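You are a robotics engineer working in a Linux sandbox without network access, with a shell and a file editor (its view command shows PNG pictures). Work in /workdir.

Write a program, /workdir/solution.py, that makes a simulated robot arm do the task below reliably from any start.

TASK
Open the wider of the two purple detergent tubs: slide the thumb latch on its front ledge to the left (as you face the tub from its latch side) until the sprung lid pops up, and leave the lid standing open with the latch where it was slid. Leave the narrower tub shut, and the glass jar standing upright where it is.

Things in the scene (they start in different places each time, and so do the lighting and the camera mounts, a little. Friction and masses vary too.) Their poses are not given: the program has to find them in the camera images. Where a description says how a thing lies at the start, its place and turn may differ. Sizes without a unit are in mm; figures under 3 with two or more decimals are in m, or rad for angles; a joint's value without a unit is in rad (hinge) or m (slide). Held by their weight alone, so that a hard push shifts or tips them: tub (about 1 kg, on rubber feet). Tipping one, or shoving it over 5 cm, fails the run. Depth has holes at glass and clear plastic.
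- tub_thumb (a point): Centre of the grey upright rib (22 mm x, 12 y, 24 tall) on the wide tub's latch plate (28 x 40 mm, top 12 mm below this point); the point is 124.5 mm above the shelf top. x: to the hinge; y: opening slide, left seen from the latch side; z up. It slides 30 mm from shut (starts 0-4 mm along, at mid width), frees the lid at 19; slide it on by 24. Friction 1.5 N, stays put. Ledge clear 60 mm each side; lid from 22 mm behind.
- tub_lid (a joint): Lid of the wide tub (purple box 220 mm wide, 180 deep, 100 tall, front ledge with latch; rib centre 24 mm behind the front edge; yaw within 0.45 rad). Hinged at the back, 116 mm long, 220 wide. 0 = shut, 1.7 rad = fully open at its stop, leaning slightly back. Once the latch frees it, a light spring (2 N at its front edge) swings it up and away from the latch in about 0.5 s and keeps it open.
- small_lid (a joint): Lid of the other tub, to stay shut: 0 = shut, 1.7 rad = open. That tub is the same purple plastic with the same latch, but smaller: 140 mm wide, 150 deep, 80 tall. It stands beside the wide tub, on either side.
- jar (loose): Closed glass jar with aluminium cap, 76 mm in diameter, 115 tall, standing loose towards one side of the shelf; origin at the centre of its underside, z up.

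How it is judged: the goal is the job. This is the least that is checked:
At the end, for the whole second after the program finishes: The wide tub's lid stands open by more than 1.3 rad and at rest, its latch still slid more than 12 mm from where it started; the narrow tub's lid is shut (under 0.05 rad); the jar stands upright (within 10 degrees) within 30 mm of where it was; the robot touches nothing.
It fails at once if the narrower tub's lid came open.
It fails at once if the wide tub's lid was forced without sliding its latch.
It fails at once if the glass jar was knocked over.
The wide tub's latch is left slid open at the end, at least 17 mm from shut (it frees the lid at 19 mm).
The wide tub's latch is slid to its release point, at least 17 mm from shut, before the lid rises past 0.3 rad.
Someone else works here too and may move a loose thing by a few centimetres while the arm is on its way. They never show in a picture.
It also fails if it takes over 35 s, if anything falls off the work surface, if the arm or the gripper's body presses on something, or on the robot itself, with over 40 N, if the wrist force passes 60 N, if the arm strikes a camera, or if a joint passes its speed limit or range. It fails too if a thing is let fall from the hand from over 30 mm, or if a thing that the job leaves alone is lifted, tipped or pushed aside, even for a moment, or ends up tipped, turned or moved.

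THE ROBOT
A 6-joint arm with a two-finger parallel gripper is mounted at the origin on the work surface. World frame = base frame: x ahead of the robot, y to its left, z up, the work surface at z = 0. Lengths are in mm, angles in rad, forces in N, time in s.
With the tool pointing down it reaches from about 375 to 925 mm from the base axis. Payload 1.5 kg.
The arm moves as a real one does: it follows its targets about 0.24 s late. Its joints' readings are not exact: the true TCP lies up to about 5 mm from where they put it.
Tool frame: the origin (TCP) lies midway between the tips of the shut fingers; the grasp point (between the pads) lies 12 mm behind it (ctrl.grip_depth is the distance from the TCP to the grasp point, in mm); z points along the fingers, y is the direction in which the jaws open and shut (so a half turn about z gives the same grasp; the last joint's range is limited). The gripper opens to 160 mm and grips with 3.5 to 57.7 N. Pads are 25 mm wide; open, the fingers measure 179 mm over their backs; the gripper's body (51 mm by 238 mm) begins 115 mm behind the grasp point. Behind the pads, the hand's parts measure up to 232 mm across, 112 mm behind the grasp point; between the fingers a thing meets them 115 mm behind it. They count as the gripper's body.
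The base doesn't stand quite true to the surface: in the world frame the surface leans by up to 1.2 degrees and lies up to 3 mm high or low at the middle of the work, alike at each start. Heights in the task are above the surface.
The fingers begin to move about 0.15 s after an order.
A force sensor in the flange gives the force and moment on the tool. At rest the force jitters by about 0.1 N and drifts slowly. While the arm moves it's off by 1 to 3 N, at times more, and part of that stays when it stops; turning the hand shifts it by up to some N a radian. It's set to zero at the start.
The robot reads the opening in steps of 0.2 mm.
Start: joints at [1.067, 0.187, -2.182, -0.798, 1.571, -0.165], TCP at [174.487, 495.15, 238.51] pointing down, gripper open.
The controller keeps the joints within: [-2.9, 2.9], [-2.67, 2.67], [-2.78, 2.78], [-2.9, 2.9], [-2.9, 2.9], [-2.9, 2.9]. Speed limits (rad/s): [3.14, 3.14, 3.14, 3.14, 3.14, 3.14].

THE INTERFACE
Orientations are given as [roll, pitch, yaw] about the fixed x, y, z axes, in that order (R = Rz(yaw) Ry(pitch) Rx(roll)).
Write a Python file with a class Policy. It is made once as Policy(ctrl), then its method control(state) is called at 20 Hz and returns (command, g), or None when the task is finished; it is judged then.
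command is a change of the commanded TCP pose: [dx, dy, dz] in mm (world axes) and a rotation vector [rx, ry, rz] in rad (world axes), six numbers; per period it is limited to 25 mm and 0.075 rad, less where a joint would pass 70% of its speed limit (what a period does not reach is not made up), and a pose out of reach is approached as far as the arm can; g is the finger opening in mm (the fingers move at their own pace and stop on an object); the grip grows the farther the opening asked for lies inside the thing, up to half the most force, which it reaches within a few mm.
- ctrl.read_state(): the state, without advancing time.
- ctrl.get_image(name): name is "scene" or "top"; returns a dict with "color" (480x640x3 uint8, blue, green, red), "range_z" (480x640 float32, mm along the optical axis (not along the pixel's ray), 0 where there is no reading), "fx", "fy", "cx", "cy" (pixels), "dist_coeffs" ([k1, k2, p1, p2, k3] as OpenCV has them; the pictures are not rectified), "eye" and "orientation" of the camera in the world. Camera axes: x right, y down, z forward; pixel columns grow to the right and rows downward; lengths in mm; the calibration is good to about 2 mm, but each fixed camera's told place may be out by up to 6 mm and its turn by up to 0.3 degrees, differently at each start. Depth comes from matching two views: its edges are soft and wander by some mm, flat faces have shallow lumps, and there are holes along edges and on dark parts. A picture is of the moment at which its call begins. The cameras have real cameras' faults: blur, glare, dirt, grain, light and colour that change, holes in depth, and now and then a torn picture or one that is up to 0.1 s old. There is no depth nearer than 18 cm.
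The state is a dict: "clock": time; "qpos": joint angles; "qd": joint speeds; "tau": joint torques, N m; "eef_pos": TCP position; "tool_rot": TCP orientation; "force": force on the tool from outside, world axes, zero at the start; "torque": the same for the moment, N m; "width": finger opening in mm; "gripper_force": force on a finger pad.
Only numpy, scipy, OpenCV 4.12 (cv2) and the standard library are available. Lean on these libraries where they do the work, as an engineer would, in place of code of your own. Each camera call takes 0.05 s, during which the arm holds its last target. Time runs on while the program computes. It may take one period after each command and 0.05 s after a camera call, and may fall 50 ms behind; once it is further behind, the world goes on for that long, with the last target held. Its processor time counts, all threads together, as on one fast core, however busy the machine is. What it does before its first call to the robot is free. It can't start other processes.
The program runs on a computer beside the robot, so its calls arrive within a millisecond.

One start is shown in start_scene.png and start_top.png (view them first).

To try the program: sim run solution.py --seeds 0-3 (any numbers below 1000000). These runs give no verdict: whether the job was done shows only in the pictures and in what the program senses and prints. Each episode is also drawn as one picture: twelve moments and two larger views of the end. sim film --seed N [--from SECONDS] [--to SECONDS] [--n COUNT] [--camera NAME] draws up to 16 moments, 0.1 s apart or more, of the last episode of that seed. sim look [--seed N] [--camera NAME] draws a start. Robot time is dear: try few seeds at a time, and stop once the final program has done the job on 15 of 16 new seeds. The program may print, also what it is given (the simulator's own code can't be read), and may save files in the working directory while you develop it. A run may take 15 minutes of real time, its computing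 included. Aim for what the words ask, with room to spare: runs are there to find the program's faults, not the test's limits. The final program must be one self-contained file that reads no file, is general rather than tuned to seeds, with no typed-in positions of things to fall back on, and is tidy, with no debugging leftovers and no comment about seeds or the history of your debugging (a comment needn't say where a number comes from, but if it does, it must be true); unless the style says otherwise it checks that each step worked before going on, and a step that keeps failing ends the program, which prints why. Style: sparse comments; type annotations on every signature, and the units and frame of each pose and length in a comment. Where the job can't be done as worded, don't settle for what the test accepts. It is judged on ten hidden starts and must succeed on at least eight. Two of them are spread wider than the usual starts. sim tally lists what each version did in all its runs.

View /workdir/start_scene.png

View /workdir/start_top.png

```bash
cd /workdir; ls -la; sim --help; sim run --help; sim look --help; sim film --help; python3 -V; nproc
```

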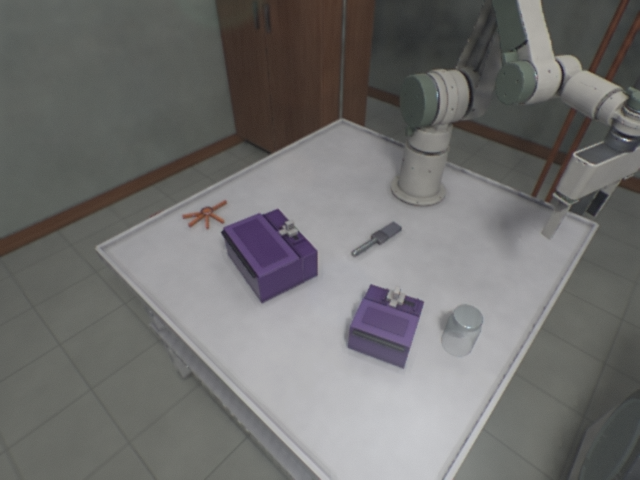

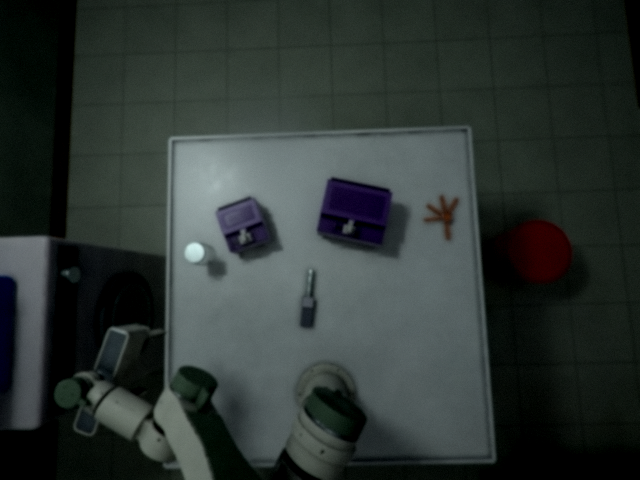

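```text
total 708
drwxr-xr-x  3 agent agent   4096 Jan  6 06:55 .
drwxr-xr-x 23 root  root    4096 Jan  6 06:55 ..
drwxr-xr-x  2 agent agent   4096 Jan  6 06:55 pics
-rw-r--r--  1 agent agent 342781 Jan  1  1970 start_scene.png
-rw-r--r--  1 agent agent 368300 Jan  1  1970 start_top.png
usage: sim [-h] {run,look,film,tally} ...

positional arguments:
  {run,look,film,tally}

options:
  -h, --help            show this help message and exit
usage: sim run [-h] [--seeds SEEDS] [--film] program

positional arguments:
  program

options:
  -h, --help     show this help message and exit
  --seeds SEEDS
  --film
usage: sim look [-h] [--seed SEED] [--camera CAMERA]

options:
  -h, --help       show this help message and exit
  --seed SEED
  --camera CAMERA
usage: sim film [-h] [--seed SEED] [--from START] [--to STOP] [--n N]
                [--camera CAMERA]

options:
  -h, --help       show this help message and exit
  --seed SEED
  --from START
  --to STOP
  --n N
  --camera CAMERA
Python 3.13.15
4
```

```bash
cd /workdir; mkdir -p data; cat > probe.py <<'E'
import pickle, time, numpy as np
class Policy:
    def __init__(s, ctrl):
        s.c=ctrl
    def control(s, st):
        d={'state':st}
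        for n in ('scene','top'):
            d[n]=[s.c.get_image(n) for _ in range(5)]
        import os
        k=len(os.listdir('data'))
        pickle.dump(d,open(f'data/p{k}.pkl','wb'))
        print(k,st,[a for a in dir(s.c) if a[0]!='_'])
        for n in ('scene','top'):
            print({a:b for a,b in d[n][0].items() if a not in('color','range_z')})
        return None
E
sim run probe.py --seeds 0-3; ls data pics; sim tally
```

```text
seed 0: ran (1.8 s)
  peaks (forces smoothed over 0.04 s; joint_speed as a share of its limit): {'wrist_N': 0.44, 'joint_speed': 0.0}
  printed:
    3 {'clock': 0.0, 'qpos': array([ 1.06677935,  0.19244059, -2.18937316, -0.79186684,  1.57081245,
           -0.16520358]), 'qd': array([ 0.00175081, -0.00170654, -0.00267451, -0.0020602 , -0.00307434,
           -0.0001164 ]), 'tau': array([-6.94446888e-02, -3.20297896e+01,  1.92033880e+01, -5.06437556e+00,
            1.23882100e-03,  1.38661850e-03]), 'eef_pos': array([171.46951554, 489.66389973, 231.09236344]), 'tool_rot': array([-3.138427  ,  0.01888717,  1.23201268]), 'force': array([0., 0., 0.]), 'torque': array([-4.26964389e-05, -6.00752536e-04,  3.63401457e-04]), 'gripper_force': 0.0, 'width': 160.024} ['MotionError', 'get_image', 'grip_depth', 'read_state']
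    {'fx': 391.65, 'fy': 391.16, 'cx': 327.07, 'cy': 241.83, 'dist_coeffs': array([-0.05285,  0.06207,  0.00023,  0.00036, -0.02104]), 'eye': array([1081.01408761,  497.18696525,  838.75323417]), 'orientation': array([-2.34667769, -0.01460645,  2.29405497])}
    {'fx': 349.5733333333333, 'fy': 349.5733333333333, 'cx': 319.68666666666667, 'cy': 246.67333333333332, 'dist_coeffs': array([0., 0., 0., 0., 0.]), 'eye': array([ 367.95673413,  -25.81282824, 1227.13230489]), 'orientation': array([-3.01269941,  0.00826732, -1.57812258])}
seed 1: ran (1.8 s)
  peaks (forces smoothed over 0.04 s; joint_speed as a share of its limit): {'wrist_N': 0.44, 'joint_speed': 0.0}
  printed:
    2 {'clock': 0.0, 'qpos': array([ 1.06678181,  0.19244284, -2.18937659, -0.79186929,  1.57081314,
           -0.16519709]), 'qd': array([-0.00091026,  0.00016933, -0.00210695, -0.00061879,  0.0043306 ,
            0.00324126]), 'tau': array([-6.79113754e-02, -3.20390615e+01,  1.92068875e+01, -5.06332550e+00,
            9.05224489e-03,  5.14281700e-03]), 'eef_pos': array([171.4674955 , 489.66323366, 231.09022724]), 'tool_rot': array([-3.13842591,  0.01889026,  1.23200865]), 'force': array([0., 0., 0.]), 'torque': array([0.00696306, 0.00464177, 0.00262376]), 'gripper_force': 0.0, 'width': 160.024} ['MotionError', 'get_image', 'grip_depth', 'read_state']
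    {'fx': 391.65, 'fy': 391.16, 'cx': 327.07, 'cy': 241.83, 'dist_coeffs': array([-0.05285,  0.06207,  0.00023,  0.00036, -0.02104]), 'eye': array([1083.87127138,  476.16460646,  800.16752263]), 'orientation': array([-2.33743538, -0.01307622,  2.26169038])}
    {'fx': 349.5733333333333, 'fy': 349.5733333333333, 'cx': 319.68666666666667, 'cy': 246.67333333333332, 'dist_coeffs': array([0., 0., 0., 0., 0.]), 'eye': array([ 350.41575151,  -15.4548822 , 1248.2691148 ]), 'orientation': array([-3.0037549 ,  0.01369497, -1.59079836])}
seed 2: ran (1.8 s)
  peaks (forces smoothed over 0.04 s; joint_speed as a share of its limit): {'wrist_N': 0.44, 'joint_speed': 0.0}
  printed:
    1 {'clock': 0.0, 'qpos': array([ 1.06678511,  0.19244293, -2.18937501, -0.79186707,  1.57081047,
           -0.16519512]), 'qd': array([-0.00139014, -0.00223325,  0.00362619,  0.00092978,  0.002466  ,
           -0.00294595]), 'tau': array([-6.94192879e-02, -3.20452942e+01,  1.92031117e+01, -5.06451651e+00,
            1.88040792e-03, -6.53496526e-03]), 'eef_pos': array([171.46661531, 489.6636168 , 231.09041956]), 'tool_rot': array([-3.13842846,  0.01889142,  1.23200998]), 'force': array([0., 0., 0.]), 'torque': array([-0.00010689,  0.00101158,  0.00076283]), 'gripper_force': 0.0, 'width': 160.024} ['MotionError', 'get_image', 'grip_depth', 'read_state']
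    {'fx': 391.65, 'fy': 391.16, 'cx': 327.07, 'cy': 241.83, 'dist_coeffs': array([-0.05285,  0.06207,  0.00023,  0.00036, -0.02104]), 'eye': array([1100.34590988,  503.48815065,  824.61786069]), 'orientation': array([-2.33178888,  0.01124396,  2.28598847])}
    {'fx': 349.5733333333333, 'fy': 349.5733333333333, 'cx': 319.68666666666667, 'cy': 246.67333333333332, 'dist_coeffs': array([0., 0., 0., 0., 0.]), 'eye': array([ 361.83619047,    1.44544744, 1253.76963111]), 'orientation': array([-3.00829391, -0.01658077, -1.5563247 ])}
seed 3: ran (1.8 s)
  peaks (forces smoothed over 0.04 s; joint_speed as a share of its limit): {'wrist_N': 0.44, 'joint_speed': 0.0}
  printed:
    0 {'clock': 0.0, 'qpos': array([ 1.06678273,  0.19244249, -2.18937746, -0.79186735,  1.57081645,
           -0.16519838]), 'qd': array([-0.00202387,  0.00141366,  0.00160023,  0.00169579, -0.0006259 ,
           -0.00204228]), 'tau': array([-7.53372537e-02, -3.20557658e+01,  1.92015187e+01, -5.05658385e+00,
            5.21700971e-03, -2.45566188e-03]), 'eef_pos': array([171.46578483, 489.6629935 , 231.08964424]), 'tool_rot': array([-3.13842222,  0.01889213,  1.23201087]), 'force': array([0., 0., 0.]), 'torque': array([-0.00548163,  0.00085857,  0.00417879]), 'gripper_force': 0.0, 'width': 160.024} ['MotionError', 'get_image', 'grip_depth', 'read_state']
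    {'fx': 391.65, 'fy': 391.16, 'cx': 327.07, 'cy': 241.83, 'dist_coeffs': array([-0.05285,  0.06207,  0.00023,  0.00036, -0.02104]), 'eye': array([1099.56776014,  488.03525503,  825.73434318]), 'orientation': array([-2.33872205e+00, -9.85988385e-05,  2.28187188e+00])}
    {'fx': 349.5733333333333, 'fy': 349.5733333333333, 'cx': 319.68666666666667, 'cy': 246.67333333333332, 'dist_coeffs': array([0., 0., 0., 0., 0.]), 'eye': array([ 374.86452435,  -15.36130506, 1254.53064595]), 'orientation': array([-3.03804093,  0.01792947, -1.54745153])}
4 run
data:
p0.pkl
p1.pkl
p2.pkl
p3.pkl

pics:
version 1, probe.py: 4 runs, on seeds 0-3; peak wrist force 0 N, highest fall 0 mm, largest shift of a thing to be left alone 0 mm
The program as it stands hasn't run.
```

```bash
cd /workdir; cat > viz.py <<'E'
import pickle,numpy as np,cv2,sys
from scipy.spatial.transform import Rotation as Ro
def cloud(im,z=None):
    z=im['range_z'] if z is None else z
    K=np.array([[im['fx'],0,im['cx']],[0,im['fy'],im['cy']],[0,0,1]])
    u,v=np.meshgrid(np.arange(640.),np.arange(480.))
    n=cv2.undistortPoints(np.stack([u,v],-1).reshape(-1,1,2),K,np.array(im['dist_coeffs'])).reshape(480,640,2)
    R=Ro.from_euler('xyz',im['orientation']).as_matrix()
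    return (np.dstack([n,np.ones((480,640))])*z[...,None])@R.T+im['eye']
if __name__=='__main__':
  rows=[]
  for k in range(4):
    d=pickle.load(open(f'data/p{k}.pkl','rb'))
    r=[]
    for n in('scene','top'):
        im=d[n][0];P=cloud(im)
        h=cv2.applyColorMap(np.clip((P[...,2]+20)/160*255,0,255).astype('u1'),cv2.COLORMAP_TURBO);h[im['range_z']==0]=0
        r+=[im['color'],h]
    rows.append(np.hstack(r))
  cv2.imwrite('v.png',cv2.resize(np.vstack(rows),None,fx=.75,fy=.75,interpolation=cv2.INTER_AREA))
E
python3 viz.py
```

View /workdir/v.png

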